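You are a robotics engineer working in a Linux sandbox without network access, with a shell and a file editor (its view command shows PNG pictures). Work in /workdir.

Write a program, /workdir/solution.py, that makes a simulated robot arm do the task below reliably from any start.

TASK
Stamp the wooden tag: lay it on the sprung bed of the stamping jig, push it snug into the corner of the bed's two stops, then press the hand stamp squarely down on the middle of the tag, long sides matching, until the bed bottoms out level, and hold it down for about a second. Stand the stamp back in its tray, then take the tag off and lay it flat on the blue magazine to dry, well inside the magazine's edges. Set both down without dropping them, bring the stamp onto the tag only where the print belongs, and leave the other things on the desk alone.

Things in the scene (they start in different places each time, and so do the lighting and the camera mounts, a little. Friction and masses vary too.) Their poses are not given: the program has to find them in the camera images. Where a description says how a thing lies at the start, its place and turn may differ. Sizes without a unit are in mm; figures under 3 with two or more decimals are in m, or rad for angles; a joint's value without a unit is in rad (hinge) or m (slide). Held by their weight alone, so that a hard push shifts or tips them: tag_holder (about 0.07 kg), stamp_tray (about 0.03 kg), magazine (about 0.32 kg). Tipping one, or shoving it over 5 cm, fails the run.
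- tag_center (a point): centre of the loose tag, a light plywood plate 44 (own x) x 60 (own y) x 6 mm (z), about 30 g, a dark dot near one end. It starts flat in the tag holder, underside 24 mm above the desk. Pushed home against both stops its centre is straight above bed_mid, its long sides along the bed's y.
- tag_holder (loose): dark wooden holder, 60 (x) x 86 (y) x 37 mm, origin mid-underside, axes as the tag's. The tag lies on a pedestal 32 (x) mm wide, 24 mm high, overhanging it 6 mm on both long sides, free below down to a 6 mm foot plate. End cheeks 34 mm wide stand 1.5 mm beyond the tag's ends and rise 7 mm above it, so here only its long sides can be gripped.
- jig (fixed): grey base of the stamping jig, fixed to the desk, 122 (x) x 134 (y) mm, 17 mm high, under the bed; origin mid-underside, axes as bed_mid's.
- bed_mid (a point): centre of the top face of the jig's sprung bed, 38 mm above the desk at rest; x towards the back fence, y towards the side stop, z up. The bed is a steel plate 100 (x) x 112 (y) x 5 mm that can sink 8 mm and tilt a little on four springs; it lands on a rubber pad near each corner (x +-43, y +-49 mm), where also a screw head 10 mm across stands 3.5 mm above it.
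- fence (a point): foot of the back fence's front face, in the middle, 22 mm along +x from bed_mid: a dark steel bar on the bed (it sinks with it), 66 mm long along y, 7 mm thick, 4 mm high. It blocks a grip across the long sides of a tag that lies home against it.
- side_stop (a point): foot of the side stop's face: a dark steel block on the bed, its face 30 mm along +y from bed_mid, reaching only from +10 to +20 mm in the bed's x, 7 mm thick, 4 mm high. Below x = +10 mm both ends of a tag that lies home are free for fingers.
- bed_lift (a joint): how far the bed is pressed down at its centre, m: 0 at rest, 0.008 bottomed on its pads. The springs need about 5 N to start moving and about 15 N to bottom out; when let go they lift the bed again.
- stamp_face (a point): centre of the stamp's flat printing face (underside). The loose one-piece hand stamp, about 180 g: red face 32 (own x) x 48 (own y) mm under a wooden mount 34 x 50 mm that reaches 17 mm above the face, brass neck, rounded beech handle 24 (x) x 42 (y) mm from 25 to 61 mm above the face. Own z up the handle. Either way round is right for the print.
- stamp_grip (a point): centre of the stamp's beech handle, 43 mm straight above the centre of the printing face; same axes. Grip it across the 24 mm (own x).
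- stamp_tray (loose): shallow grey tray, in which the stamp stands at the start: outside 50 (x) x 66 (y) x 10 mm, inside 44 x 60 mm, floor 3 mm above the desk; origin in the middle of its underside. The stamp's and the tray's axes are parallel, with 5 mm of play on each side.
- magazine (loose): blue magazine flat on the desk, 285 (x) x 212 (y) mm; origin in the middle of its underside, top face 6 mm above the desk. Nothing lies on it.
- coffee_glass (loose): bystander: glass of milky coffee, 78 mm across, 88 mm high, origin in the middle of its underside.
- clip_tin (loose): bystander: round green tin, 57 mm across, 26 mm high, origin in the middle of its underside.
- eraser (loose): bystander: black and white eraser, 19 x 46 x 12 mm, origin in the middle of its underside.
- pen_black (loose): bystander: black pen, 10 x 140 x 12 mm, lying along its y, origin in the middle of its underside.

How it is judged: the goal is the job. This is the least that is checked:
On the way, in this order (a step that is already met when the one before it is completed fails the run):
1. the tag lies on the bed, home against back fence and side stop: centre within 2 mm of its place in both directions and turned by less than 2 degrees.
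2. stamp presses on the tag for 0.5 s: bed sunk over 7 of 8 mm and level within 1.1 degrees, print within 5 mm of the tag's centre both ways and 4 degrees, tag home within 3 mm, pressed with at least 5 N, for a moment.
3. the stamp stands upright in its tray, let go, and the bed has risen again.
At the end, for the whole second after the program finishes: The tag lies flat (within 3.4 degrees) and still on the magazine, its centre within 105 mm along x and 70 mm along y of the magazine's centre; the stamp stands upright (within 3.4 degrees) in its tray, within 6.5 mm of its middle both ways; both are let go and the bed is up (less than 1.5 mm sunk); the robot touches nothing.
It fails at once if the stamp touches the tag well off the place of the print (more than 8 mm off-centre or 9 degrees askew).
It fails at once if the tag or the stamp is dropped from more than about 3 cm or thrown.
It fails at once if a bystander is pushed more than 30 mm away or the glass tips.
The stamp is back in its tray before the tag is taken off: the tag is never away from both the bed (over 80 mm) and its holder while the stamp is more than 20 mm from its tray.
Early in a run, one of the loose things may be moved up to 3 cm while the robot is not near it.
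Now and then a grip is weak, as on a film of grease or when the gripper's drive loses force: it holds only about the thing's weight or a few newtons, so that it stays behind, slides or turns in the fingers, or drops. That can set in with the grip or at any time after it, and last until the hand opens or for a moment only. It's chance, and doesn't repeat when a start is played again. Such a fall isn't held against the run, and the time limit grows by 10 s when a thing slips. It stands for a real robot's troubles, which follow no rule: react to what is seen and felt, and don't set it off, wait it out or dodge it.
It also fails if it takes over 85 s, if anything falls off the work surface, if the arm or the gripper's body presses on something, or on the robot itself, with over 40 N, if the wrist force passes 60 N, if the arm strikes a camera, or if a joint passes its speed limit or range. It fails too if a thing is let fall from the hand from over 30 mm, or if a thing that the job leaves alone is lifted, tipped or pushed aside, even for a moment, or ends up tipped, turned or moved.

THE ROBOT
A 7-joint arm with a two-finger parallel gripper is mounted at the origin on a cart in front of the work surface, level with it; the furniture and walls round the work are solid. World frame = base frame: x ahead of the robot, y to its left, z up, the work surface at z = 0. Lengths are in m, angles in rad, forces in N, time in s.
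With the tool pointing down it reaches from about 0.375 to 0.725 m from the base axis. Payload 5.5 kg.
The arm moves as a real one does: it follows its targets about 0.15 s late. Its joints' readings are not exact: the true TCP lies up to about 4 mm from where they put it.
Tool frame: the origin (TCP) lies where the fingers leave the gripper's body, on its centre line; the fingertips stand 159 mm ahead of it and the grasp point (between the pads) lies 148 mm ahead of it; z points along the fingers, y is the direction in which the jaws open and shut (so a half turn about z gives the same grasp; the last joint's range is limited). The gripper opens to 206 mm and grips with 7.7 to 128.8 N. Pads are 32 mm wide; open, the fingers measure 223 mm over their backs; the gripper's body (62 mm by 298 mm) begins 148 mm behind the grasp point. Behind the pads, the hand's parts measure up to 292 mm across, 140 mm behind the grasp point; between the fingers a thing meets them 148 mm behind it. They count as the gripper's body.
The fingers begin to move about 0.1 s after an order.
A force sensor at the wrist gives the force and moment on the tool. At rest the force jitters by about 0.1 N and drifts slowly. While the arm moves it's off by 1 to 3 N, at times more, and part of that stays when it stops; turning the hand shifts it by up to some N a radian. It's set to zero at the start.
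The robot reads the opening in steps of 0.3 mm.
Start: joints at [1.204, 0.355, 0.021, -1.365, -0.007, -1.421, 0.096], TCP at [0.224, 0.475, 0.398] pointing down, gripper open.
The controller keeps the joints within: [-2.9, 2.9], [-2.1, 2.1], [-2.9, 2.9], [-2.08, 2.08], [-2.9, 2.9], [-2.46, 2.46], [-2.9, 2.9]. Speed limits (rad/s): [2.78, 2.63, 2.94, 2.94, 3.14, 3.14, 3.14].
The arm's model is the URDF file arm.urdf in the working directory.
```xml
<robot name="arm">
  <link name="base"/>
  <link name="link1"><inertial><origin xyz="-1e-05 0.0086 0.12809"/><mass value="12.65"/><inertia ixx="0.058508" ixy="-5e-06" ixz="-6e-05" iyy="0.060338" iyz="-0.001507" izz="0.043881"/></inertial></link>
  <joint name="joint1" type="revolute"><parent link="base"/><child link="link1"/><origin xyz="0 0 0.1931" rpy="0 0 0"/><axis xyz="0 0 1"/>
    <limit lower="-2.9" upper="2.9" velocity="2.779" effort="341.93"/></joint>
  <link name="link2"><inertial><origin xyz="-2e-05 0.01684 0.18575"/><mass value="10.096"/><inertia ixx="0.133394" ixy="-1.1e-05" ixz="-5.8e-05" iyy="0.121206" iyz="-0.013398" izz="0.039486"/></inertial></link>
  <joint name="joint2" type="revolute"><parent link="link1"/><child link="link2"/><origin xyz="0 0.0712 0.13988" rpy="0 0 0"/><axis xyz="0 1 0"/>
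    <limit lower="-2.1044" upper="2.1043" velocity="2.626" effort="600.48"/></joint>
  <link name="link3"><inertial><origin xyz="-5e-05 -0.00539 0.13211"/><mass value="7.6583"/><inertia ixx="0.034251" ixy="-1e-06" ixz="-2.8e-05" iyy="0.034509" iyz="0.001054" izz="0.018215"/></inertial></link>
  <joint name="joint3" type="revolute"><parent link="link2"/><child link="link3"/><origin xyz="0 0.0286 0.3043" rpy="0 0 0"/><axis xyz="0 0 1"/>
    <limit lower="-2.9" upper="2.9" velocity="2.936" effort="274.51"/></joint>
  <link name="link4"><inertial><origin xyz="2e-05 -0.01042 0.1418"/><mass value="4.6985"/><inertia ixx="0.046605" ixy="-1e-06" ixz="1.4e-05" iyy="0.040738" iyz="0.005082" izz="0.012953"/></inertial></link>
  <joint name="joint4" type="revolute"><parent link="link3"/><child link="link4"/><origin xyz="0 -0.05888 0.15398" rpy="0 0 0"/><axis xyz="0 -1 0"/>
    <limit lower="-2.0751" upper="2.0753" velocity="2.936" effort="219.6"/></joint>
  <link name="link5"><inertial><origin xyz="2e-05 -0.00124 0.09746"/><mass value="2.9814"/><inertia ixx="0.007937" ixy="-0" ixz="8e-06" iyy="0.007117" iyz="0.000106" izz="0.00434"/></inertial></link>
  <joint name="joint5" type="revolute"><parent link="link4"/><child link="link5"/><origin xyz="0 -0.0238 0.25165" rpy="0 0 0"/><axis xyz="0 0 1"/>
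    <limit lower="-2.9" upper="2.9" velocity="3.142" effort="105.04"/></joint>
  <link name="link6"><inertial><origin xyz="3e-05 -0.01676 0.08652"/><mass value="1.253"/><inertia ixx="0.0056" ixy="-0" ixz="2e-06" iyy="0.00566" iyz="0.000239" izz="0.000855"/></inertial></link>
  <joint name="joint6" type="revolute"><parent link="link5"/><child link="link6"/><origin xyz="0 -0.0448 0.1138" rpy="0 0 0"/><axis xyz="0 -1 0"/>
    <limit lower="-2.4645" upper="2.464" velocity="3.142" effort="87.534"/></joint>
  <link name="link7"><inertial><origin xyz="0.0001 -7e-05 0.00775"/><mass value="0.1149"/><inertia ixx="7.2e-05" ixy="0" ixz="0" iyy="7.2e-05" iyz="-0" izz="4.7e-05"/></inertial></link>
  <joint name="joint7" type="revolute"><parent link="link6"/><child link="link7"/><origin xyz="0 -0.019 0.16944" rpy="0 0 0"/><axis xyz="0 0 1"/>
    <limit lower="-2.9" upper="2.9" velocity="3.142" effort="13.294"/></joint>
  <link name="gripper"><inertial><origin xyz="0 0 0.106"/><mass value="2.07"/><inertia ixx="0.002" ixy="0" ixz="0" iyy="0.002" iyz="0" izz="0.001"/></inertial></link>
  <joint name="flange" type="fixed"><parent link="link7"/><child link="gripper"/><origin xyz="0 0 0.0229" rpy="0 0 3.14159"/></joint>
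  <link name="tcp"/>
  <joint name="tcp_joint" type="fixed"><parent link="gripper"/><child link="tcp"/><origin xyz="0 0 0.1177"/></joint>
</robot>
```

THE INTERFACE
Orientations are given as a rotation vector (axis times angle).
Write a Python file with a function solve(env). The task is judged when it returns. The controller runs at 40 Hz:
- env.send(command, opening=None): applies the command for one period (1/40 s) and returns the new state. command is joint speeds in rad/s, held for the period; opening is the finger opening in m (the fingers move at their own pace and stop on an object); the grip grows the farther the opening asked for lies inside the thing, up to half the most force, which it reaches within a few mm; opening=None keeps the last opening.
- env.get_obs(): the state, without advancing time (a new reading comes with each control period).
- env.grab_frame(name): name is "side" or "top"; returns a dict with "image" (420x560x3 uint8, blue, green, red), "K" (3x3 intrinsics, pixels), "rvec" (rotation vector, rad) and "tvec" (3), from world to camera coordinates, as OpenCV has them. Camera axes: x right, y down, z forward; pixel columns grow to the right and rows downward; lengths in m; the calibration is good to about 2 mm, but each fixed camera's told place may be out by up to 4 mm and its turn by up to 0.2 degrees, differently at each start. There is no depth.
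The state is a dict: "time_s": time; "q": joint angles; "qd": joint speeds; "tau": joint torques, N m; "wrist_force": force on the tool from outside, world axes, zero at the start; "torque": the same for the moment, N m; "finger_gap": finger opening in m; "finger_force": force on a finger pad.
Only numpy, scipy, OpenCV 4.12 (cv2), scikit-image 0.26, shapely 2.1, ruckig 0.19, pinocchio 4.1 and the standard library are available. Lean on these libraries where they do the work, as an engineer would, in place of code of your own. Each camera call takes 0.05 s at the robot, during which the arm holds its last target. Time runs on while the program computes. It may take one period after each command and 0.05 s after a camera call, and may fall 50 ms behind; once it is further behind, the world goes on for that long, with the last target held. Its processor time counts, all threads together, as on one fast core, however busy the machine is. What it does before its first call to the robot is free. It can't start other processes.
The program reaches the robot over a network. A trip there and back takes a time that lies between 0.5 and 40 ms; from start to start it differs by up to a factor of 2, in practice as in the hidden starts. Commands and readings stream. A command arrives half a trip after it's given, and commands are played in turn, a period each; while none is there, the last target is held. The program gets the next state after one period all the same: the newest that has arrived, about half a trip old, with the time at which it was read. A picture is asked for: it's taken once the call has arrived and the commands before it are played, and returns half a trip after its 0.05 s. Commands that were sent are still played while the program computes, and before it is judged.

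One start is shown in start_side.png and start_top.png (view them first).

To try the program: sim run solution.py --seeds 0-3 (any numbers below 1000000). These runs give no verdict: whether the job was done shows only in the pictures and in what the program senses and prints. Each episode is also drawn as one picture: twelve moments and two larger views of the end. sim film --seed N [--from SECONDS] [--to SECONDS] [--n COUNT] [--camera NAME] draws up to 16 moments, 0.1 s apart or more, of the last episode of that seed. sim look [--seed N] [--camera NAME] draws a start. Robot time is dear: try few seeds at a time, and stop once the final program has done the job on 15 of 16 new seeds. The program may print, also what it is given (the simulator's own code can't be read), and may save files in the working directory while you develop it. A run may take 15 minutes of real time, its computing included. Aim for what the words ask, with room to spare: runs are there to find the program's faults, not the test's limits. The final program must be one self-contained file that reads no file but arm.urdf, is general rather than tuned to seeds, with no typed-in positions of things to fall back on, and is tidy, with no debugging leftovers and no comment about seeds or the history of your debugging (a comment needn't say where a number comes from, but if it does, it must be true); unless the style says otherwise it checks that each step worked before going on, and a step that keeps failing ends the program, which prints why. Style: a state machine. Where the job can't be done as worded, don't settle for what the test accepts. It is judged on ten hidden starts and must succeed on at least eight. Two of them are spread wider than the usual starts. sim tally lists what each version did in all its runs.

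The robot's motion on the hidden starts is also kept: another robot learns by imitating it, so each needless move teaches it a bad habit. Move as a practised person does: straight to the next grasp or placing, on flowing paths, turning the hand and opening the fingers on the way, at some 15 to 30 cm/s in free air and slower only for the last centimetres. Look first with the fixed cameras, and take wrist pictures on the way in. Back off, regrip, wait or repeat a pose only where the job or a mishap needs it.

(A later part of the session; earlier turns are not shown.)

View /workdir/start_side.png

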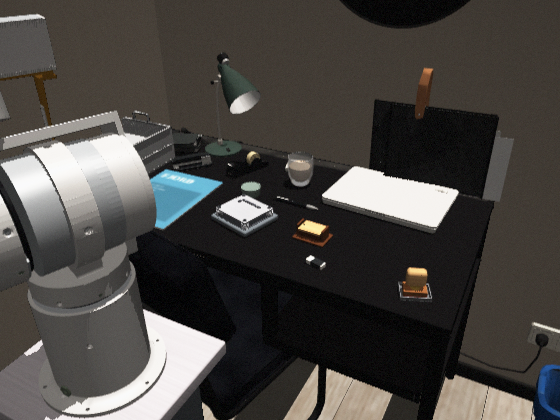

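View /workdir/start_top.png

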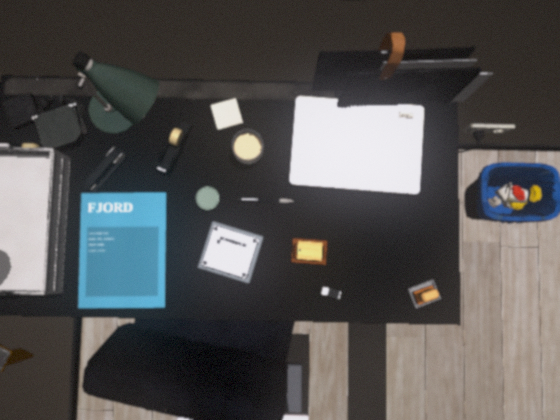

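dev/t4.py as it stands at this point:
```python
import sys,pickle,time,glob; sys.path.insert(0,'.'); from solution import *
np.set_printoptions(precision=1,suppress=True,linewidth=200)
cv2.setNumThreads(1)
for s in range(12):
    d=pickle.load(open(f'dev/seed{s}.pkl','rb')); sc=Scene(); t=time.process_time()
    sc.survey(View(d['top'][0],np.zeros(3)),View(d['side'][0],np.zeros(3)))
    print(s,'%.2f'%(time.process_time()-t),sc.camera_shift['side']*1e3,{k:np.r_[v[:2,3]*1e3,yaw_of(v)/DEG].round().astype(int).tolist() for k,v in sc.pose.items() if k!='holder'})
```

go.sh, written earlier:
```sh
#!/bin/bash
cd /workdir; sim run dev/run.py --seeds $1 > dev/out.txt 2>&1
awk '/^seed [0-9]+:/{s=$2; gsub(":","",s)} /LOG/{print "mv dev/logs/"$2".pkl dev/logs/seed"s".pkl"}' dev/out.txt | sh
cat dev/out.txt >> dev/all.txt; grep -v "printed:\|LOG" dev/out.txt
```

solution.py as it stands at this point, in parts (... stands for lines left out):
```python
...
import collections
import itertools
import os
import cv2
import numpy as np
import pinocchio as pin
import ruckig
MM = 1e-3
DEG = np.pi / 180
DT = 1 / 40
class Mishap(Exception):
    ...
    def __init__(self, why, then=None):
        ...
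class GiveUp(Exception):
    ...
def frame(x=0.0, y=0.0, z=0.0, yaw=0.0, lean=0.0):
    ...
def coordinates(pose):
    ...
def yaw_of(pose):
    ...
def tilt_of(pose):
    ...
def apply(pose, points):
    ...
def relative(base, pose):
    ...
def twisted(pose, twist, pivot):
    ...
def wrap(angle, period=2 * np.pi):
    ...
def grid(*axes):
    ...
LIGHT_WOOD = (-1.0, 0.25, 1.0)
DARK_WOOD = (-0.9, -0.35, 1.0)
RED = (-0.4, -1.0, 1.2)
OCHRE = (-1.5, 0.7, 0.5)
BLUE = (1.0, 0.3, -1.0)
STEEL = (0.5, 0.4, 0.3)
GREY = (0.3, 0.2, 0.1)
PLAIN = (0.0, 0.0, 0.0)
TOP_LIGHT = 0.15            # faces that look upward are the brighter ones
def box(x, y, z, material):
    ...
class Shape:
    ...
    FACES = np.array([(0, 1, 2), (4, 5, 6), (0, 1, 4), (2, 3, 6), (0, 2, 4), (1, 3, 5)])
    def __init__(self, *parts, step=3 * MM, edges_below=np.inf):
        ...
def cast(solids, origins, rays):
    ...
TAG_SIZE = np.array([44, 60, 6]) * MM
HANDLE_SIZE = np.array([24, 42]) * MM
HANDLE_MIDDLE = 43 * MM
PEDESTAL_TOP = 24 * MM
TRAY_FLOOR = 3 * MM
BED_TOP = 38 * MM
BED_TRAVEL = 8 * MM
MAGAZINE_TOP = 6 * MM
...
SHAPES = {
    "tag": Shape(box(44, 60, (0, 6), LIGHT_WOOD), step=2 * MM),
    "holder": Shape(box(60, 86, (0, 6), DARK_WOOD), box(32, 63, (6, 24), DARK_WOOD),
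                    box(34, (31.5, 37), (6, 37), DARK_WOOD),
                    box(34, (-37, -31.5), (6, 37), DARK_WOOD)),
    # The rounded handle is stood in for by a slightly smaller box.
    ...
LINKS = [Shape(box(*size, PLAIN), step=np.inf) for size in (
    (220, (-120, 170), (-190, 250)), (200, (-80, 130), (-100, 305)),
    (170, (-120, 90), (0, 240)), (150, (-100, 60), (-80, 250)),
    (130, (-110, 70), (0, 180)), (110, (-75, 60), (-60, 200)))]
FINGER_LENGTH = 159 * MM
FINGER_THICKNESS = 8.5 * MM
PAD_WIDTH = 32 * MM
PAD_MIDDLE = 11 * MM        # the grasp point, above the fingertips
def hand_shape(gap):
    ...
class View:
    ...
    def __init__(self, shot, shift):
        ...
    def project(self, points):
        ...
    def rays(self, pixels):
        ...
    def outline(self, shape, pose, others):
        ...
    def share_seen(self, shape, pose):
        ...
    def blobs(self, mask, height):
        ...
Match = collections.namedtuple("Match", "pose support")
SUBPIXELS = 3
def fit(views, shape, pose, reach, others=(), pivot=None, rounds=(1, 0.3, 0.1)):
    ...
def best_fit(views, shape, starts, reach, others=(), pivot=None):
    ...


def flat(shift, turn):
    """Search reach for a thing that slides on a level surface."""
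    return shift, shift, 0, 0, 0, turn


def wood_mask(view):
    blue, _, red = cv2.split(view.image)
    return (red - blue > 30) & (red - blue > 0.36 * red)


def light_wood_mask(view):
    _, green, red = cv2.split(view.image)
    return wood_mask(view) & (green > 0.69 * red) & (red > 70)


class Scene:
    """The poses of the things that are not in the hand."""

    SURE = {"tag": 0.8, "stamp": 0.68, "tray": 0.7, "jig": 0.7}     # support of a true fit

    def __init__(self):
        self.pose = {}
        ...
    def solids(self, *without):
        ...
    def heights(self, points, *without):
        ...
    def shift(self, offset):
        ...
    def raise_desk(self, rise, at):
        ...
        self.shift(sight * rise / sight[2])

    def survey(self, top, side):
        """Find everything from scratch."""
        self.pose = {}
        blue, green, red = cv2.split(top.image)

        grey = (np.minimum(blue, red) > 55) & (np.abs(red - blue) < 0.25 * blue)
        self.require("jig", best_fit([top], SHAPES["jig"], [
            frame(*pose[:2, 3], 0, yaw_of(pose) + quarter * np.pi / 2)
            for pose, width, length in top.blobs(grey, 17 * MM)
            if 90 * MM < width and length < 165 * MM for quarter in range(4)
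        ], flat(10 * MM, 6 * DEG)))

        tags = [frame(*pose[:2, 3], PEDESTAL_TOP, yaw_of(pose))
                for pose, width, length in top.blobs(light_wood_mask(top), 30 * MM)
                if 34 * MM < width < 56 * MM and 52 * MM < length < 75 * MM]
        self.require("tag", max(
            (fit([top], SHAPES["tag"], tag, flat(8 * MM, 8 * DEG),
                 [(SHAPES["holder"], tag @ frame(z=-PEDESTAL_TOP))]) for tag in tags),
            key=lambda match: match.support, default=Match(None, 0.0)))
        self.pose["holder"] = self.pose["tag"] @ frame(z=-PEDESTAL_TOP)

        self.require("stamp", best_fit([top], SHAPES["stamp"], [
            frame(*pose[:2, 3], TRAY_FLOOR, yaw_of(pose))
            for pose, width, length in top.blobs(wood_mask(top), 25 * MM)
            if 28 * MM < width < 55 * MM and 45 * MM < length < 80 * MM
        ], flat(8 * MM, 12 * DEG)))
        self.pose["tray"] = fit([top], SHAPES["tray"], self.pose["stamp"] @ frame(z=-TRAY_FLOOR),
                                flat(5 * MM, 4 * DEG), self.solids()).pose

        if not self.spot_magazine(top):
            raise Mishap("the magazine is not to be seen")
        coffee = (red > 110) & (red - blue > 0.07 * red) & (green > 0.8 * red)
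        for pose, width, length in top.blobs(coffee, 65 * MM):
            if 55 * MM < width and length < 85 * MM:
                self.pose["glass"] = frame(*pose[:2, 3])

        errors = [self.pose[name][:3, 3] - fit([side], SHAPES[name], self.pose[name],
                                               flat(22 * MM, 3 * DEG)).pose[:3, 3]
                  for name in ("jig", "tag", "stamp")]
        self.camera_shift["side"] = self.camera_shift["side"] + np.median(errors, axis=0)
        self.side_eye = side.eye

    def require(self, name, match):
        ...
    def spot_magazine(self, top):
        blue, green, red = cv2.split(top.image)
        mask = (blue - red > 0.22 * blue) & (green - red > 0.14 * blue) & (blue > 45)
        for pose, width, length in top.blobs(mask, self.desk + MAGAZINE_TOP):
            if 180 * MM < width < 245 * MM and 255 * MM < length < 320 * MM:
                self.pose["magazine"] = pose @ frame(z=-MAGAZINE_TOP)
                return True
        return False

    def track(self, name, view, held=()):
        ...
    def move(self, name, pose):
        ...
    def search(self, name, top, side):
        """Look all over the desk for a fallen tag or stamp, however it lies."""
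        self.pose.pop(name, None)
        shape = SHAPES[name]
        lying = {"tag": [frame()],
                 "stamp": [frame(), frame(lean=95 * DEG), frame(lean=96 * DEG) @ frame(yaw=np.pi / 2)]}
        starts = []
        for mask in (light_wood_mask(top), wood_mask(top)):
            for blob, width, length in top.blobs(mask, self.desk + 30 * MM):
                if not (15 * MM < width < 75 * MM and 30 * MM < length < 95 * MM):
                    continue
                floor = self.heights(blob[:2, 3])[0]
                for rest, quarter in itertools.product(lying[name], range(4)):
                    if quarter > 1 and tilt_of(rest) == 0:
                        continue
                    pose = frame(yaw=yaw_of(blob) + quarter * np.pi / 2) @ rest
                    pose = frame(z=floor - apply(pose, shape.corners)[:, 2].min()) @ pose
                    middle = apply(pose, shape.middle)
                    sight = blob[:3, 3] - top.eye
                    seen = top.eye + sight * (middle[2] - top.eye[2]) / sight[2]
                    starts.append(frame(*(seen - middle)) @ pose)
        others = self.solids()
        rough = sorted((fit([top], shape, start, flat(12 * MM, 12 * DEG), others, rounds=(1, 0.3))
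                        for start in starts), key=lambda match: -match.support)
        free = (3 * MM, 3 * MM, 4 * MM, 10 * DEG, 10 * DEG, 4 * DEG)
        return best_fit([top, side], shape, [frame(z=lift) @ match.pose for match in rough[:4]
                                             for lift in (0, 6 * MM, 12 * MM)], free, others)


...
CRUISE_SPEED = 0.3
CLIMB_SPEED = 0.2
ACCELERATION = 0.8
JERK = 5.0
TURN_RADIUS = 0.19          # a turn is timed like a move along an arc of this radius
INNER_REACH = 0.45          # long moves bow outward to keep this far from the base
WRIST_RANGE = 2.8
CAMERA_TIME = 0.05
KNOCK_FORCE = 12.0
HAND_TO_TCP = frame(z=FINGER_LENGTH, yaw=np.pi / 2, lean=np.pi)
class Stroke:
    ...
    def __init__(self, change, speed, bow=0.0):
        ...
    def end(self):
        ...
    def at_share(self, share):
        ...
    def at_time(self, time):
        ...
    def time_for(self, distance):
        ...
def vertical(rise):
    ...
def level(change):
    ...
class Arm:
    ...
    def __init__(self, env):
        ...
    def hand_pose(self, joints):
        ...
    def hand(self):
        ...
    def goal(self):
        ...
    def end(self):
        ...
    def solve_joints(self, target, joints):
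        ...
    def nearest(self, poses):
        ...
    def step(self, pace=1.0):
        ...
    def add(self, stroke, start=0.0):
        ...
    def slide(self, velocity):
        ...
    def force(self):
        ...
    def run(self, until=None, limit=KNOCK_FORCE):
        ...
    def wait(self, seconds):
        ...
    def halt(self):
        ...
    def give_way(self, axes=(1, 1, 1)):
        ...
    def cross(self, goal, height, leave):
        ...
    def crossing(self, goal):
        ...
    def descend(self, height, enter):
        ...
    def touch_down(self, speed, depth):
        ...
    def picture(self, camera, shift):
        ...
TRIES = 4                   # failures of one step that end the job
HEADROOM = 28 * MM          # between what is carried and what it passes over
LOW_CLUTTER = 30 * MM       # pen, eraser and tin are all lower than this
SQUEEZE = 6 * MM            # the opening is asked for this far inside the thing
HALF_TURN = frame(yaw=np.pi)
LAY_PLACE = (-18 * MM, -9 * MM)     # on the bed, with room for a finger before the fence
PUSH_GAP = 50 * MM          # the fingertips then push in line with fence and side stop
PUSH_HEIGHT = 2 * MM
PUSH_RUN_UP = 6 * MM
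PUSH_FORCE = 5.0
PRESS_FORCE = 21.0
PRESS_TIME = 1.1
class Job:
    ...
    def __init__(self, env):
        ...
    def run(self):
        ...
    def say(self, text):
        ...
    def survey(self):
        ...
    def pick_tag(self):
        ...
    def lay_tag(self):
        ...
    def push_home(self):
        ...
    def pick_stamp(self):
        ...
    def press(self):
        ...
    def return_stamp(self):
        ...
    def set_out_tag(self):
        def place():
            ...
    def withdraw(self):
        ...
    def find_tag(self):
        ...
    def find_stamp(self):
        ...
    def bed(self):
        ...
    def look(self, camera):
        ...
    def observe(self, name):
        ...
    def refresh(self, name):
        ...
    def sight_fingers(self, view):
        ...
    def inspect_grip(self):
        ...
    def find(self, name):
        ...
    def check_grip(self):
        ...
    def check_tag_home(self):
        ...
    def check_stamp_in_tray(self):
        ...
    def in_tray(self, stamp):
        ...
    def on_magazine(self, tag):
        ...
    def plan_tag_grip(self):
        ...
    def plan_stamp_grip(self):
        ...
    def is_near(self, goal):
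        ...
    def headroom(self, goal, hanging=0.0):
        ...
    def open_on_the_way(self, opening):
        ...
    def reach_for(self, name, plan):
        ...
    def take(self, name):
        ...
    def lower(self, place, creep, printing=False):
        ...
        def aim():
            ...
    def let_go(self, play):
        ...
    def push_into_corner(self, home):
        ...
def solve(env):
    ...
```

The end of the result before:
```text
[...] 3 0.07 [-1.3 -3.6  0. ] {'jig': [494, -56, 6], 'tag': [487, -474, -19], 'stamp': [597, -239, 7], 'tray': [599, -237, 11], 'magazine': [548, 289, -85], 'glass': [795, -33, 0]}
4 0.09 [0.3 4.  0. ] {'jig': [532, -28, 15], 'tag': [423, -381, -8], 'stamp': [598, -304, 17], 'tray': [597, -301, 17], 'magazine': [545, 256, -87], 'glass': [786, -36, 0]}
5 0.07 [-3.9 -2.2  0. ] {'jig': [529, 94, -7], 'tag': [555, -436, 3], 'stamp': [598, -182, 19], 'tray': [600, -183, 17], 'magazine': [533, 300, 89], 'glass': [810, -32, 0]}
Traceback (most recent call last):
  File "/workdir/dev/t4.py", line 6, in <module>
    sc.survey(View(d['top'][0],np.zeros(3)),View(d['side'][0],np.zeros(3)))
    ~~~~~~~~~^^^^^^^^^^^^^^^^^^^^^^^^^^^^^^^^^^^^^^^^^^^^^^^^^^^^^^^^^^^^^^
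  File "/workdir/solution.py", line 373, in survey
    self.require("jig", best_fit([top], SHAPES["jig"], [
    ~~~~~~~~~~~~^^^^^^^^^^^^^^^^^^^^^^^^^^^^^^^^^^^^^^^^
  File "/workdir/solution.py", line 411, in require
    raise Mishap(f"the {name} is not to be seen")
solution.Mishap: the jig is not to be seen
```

```bash
cd /workdir; python - <<'E'
s=open('solution.py').read()
s=s.replace('''        grey = (np.minimum(blue, red) > 55) & (np.abs(red - blue) < 0.25 * blue)
''','''        grey = blue * (np.abs(red - blue) < 0.25 * blue)
''')
s=s.replace('''            for pose, width, length in top.blobs(grey, 17 * MM)
''','''            for floor in (75, 150) for pose, width, length in top.blobs(grey > floor, 25 * MM)
''')
s=s.replace('''                                flat(5 * MM, 4 * DEG), self.solids()).pose
''','''                                flat(5 * MM, 6 * DEG), self.solids()).pose
        self.pose["stamp"] = fit([top], SHAPES["stamp"], self.pose["tray"] @ frame(z=TRAY_FLOOR),
                                 flat(5 * MM, 3 * DEG), self.solids("stamp")).pose
''')
s=s.replace('''        for pose, width, length in top.blobs(coffee, 65 * MM):
            if 55 * MM < width and length < 85 * MM:
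                self.pose["glass"] = frame(*pose[:2, 3])
''','''        discs = [pose[:2, 3] for pose, width, length in top.blobs(coffee, 65 * MM)
                 if 55 * MM < width and length < min(85 * MM, 1.15 * width)]
        if discs:
            self.pose["glass"] = frame(*min(discs, key=np.linalg.norm))
''')
open('solution.py','w').write(s)
E
python dev/t4.py && dev/go.sh 0
```

```text
0 0.10 [10.6  1.3  0. ] {'jig': [456, 60, 7], 'tag': [516, -418, 10], 'stamp': [502, -249, -22], 'tray': [502, -246, -23], 'magazine': [536, 276, -87], 'glass': [747, -6, 0]}
1 0.10 [-1.7  8.4  0. ] {'jig': [493, -48, 9], 'tag': [499, -216, -44], 'stamp': [424, -363, 0], 'tray': [424, -361, -1], 'magazine': [546, 232, -85], 'glass': [792, 7, 0]}
2 0.10 [-1.5 -5.3  0. ] {'jig': [507, -85, -10], 'tag': [501, -458, -2], 'stamp': [500, -290, -19], 'tray': [501, -292, -22], 'magazine': [545, 301, -84], 'glass': [768, -9, 0]}
3 0.09 [-1.3 -2.   0. ] {'jig': [493, -57, 6], 'tag': [487, -474, -19], 'stamp': [598, -237, 12], 'tray': [599, -237, 11], 'magazine': [548, 289, -85], 'glass': [795, -33, 0]}
4 0.10 [-0.5  4.   0. ] {'jig': [532, -28, 16], 'tag': [423, -381, -8], 'stamp': [597, -303, 17], 'tray': [597, -301, 17], 'magazine': [545, 256, -87], 'glass': [786, -36, 0]}
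5 0.09 [-3.9 -2.1  0. ] {'jig': [529, 94, -8], 'tag': [555, -436, 3], 'stamp': [599, -182, 17], 'tray': [600, -183, 17], 'magazine': [533, 300, 89], 'glass': [810, -32, 0]}
Traceback (most recent call last):
  File "/workdir/dev/t4.py", line 6, in <module>
    sc.survey(View(d['top'][0],np.zeros(3)),View(d['side'][0],np.zeros(3)))
    ~~~~~~~~~^^^^^^^^^^^^^^^^^^^^^^^^^^^^^^^^^^^^^^^^^^^^^^^^^^^^^^^^^^^^^^
  File "/workdir/solution.py", line 382, in survey
    self.require("tag", max(
    ~~~~~~~~~~~~^^^^^^^^^^^^
  File "/workdir/solution.py", line 414, in require
    raise Mishap(f"the {name} is not to be seen")
solution.Mishap: the tag is not to be seen
```

```bash
cd /workdir; python - <<'E'
s=open('solution.py').read()
a=s.index('def wood_mask(view):'); b=s.index('class Scene:')
s=s[:a]+'''def wood_blobs(top, height):
    """Patches of any wood and of light wood, cut at several levels to suit any lighting."""
    blue, green, red = cv2.split(top.image)
    blobs = []
    for warmth in (0.22, 0.36):
        wood = (red - blue > 30) & (red - blue > warmth * red)
        for mask in (wood, wood & (green > 0.69 * red) & (red > 70), wood & (green > 150)):
            for blob in top.blobs(mask, height):
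                if not any(np.abs(np.r_[blob[0][:2, 3] - known[0][:2, 3],
                                        np.subtract(blob[1:], known[1:])]).max() < 4 * MM
                           for known in blobs):
                    blobs.append(blob)
    return blobs


'''+s[b:]
s=s.replace('''        tags = [frame(*pose[:2, 3], PEDESTAL_TOP, yaw_of(pose))
                for pose, width, length in top.blobs(light_wood_mask(top), 30 * MM)
                if 34 * MM < width < 56 * MM and 52 * MM < length < 75 * MM]
''','''        wood = wood_blobs(top, 28 * MM)
        tags = [frame(*pose[:2, 3], PEDESTAL_TOP, yaw_of(pose)) for pose, width, length in wood
                if 36 * MM < width < 70 * MM and max(54 * MM, 1.15 * width) < length < 100 * MM]
''')
s=s.replace('''            frame(*pose[:2, 3], TRAY_FLOOR, yaw_of(pose))
            for pose, width, length in top.blobs(wood_mask(top), 25 * MM)
            if 28 * MM < width < 55 * MM and 45 * MM < length < 80 * MM
        ], flat(8 * MM, 12 * DEG)))''','''            frame(*pose[:2, 3], TRAY_FLOOR, yaw_of(pose)) for pose, width, length in wood
            if 26 * MM < width < 55 * MM and 45 * MM < length < 80 * MM
            and np.linalg.norm((pose - self.pose["tag"])[:2, 3]) > 40 * MM
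        ], flat(8 * MM, 12 * DEG)))''')
a=s.index('        for mask in (light_wood_mask(top), wood_mask(top)):'); b=s.index('        others = self.solids()\n        rough')
body=s[a:b].split('\n')[1:]
body='\n'.join(l[4:] for l in body).replace('top.blobs(mask, self.desk + 30 * MM)','wood_blobs(top, self.desk + 30 * MM)')
s=s[:a]+body+s[b:]
open('solution.py','w').write(s)
E
python dev/t4.py && dev/go.sh 0
```

```text
0 0.12 [10.6  1.1  0. ] {'jig': [456, 60, 7], 'tag': [516, -418, 10], 'stamp': [502, -249, -22], 'tray': [502, -246, -23], 'magazine': [536, 276, -87], 'glass': [747, -6, 0]}
1 0.13 [-1.3  8.4  0. ] {'jig': [493, -48, 9], 'tag': [499, -216, -44], 'stamp': [425, -363, -1], 'tray': [424, -361, -2], 'magazine': [546, 232, -85], 'glass': [792, 7, 0]}
2 0.14 [-1.6 -5.3  0. ] {'jig': [507, -85, -10], 'tag': [501, -458, -2], 'stamp': [500, -290, -20], 'tray': [501, -292, -22], 'magazine': [545, 301, -84], 'glass': [768, -9, 0]}
3 0.11 [-1. -2.  0.] {'jig': [493, -57, 6], 'tag': [487, -474, -19], 'stamp': [598, -237, 12], 'tray': [599, -237, 12], 'magazine': [548, 289, -85], 'glass': [795, -33, 0]}
4 0.13 [-0.5  4.   0. ] {'jig': [532, -28, 16], 'tag': [423, -381, -7], 'stamp': [597, -303, 17], 'tray': [597, -302, 17], 'magazine': [545, 256, -87], 'glass': [786, -36, 0]}
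5 0.11 [-3.8 -2.1  0. ] {'jig': [529, 94, -8], 'tag': [555, -436, 3], 'stamp': [599, -182, 17], 'tray': [600, -183, 17], 'magazine': [533, 300, 89], 'glass': [810, -32, 0]}
Traceback (most recent call last):
  File "/workdir/dev/t4.py", line 6, in <module>
    sc.survey(View(d['top'][0],np.zeros(3)),View(d['side'][0],np.zeros(3)))
    ~~~~~~~~~^^^^^^^^^^^^^^^^^^^^^^^^^^^^^^^^^^^^^^^^^^^^^^^^^^^^^^^^^^^^^^
  File "/workdir/solution.py", line 404, in survey
    raise Mishap("the magazine is not to be seen")
solution.Mishap: the magazine is not to be seen
```

```bash
cd /workdir; python - <<'E'
s=open('solution.py').read()
s=s.replace('''        mask = (blue - red > 0.22 * blue) & (green - red > 0.14 * blue) & (blue > 45)
        for pose, width, length in top.blobs(mask, self.desk + MAGAZINE_TOP):
            if 180 * MM < width < 245 * MM and 255 * MM < length < 320 * MM:
                self.pose["magazine"] = pose @ frame(z=-MAGAZINE_TOP)
                return True
''','''        cover = blue * ((blue - red > 0.22 * blue) & (green - red > 0.14 * blue))
        for floor in (110, 75, 50):
            for pose, width, length in top.blobs(cover > floor, self.desk + MAGAZINE_TOP):
                if 200 * MM < width < 235 * MM and 270 * MM < length < 310 * MM:
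                    self.pose["magazine"] = pose @ frame(z=-MAGAZINE_TOP)
                    return True
''')
open('solution.py','w').write(s)
E
python dev/t4.py && dev/go.sh 0
```

```text
0 0.12 [10.6  1.1  0. ] {'jig': [456, 60, 7], 'tag': [516, -418, 10], 'stamp': [502, -249, -22], 'tray': [502, -246, -23], 'magazine': [536, 276, -87], 'glass': [747, -6, 0]}
1 0.13 [-1.3  8.4  0. ] {'jig': [493, -48, 9], 'tag': [499, -216, -44], 'stamp': [425, -363, -1], 'tray': [424, -361, -2], 'magazine': [546, 231, -85], 'glass': [792, 7, 0]}
2 0.13 [-1.6 -5.3  0. ] {'jig': [507, -85, -10], 'tag': [501, -458, -2], 'stamp': [500, -290, -20], 'tray': [501, -292, -22], 'magazine': [545, 301, -84], 'glass': [768, -9, 0]}
3 0.11 [-1. -2.  0.] {'jig': [493, -57, 6], 'tag': [487, -474, -19], 'stamp': [598, -237, 12], 'tray': [599, -237, 12], 'magazine': [548, 289, -86], 'glass': [795, -33, 0]}
4 0.12 [-0.5  4.   0. ] {'jig': [532, -28, 16], 'tag': [423, -381, -7], 'stamp': [597, -303, 17], 'tray': [597, -302, 17], 'magazine': [544, 256, -87], 'glass': [786, -36, 0]}
5 0.11 [-3.8 -2.1  0. ] {'jig': [529, 94, -8], 'tag': [555, -436, 3], 'stamp': [599, -182, 17], 'tray': [600, -183, 17], 'magazine': [534, 300, 89], 'glass': [810, -32, 0]}
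6 0.11 [-4.8 -4.2  0. ] {'jig': [551, -145, 3], 'tag': [592, -301, 34], 'stamp': [552, -427, 6], 'tray': [550, -428, 6], 'magazine': [549, 241, -83], 'glass': [743, -4, 0]}
7 0.11 [ 3.  -2.5  0. ] {'jig': [499, -51, -9], 'tag': [614, -125, -8], 'stamp': [416, -258, 0], 'tray': [418, -259, 2], 'magazine': [541, 324, -84], 'glass': [789, 36, 0]}
8 0.09 [-1.2  4.1  0. ] {'jig': [533, 58, 13], 'tag': [526, -109, -6], 'stamp': [513, -386, 18], 'tray': [511, -383, 19], 'magazine': [539, 288, -83], 'glass': [735, 28, 0]}
9 0.11 [11.9 -1.7  0. ] {'jig': [530, 80, -11], 'tag': [536, -94, -12], 'stamp': [504, -384, 2], 'tray': [501, -384, 1], 'magazine': [536, 297, -90], 'glass': [771, 29, 0]}
10 0.12 [ 1.2 -3.   0. ] {'jig': [515, 63, 7], 'tag': [536, -362, -33], 'stamp': [549, -217, -4], 'tray': [550, -216, -8], 'magazine': [542, 279, -83], 'glass': [787, 27, 0]}
11 0.11 [-13.1  -6.8   0. ] {'jig': [606, -78, -16], 'tag': [618, -231, -5], 'stamp': [448, -418, 12], 'tray': [449, -417, 12], 'magazine': [532, 300, 89], 'glass': [749, 5, 0]}
seed 0: ran (32.65 s, 0.19 s of it while the program computed)
  peaks (forces smoothed over 0.04 s; joint_speed as a share of its limit): {'wrist_N': 17.17, 'joint_speed': 0.53}
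      0.0 s  survey
      0.1 s  pick_tag
      3.6 s    fingers [2.3 2.9] 0.96
      3.6 s    seen [-1.1  2.7] 0.6
      4.5 s    gap 43.2 64
      4.5 s  lay_tag
      6.6 s    fingers [1.7 0.1] 0.94
      6.6 s    slip [-0.4 -0.8] -0.0 0.94
      7.8 s    miss -0.2
      7.8 s  push_home
     11.7 s    stops felt [-0.2  0.5] mm
     11.7 s  pick_stamp
     13.1 s    fingers [1.6 1.5] 0.98
     13.1 s    seen [-1.6 -1.3] -9.6
     13.8 s    tag off [-4.  0.] -7.4
     13.8 s    the tag is not home
     13.8 s  find_tag
     13.9 s  pick_tag
     15.5 s    fingers [-2.6 -5.8] 0.98
     15.5 s    seen [ 1.2 -0. ] -0.3
     16.4 s    gap 58.4 64
     16.4 s  lay_tag
     17.0 s    fingers [ 1.  -1.2] 0.95
     17.0 s    slip [-0.7  0.9] -3.4 0.87
     17.3 s    the tag did not come down flat on the bed
     17.3 s  find_tag
     17.4 s  push_home
     20.8 s    stops felt [-0.9 -0.2] mm
     20.8 s  pick_stamp
     20.9 s    the hand ran into something
     20.9 s  pick_stamp
     22.4 s    fingers [-1.4  0.2] 0.98
     22.4 s    seen [1.  0.3] 3.7
     23.1 s    tag off [-4.9  1.3] -10.2
     23.1 s    the tag is not home
     23.1 s  find_tag
     23.1 s  pick_tag
     24.8 s    fingers [-0.4 -2. ] 0.99
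     24.8 s    seen [ 1.4 -0.9] 0.8
     25.6 s    gap 58.4 64
     25.6 s  lay_tag
     26.3 s    fingers [ 1.  -1.2] 0.94
     26.3 s    slip [0.4 0. ] -4.4 0.89
     27.4 s    miss -0.1
     27.4 s  push_home
     31.3 s    stops felt [1.1 0. ] mm
     31.3 s  pick_stamp
     31.4 s    the hand ran into something
    gave up: pick_stamp failed 4 times: the hand ran into something
seed 0 drawn, picture: /workdir/pics/film_17_0.png
1 run
```

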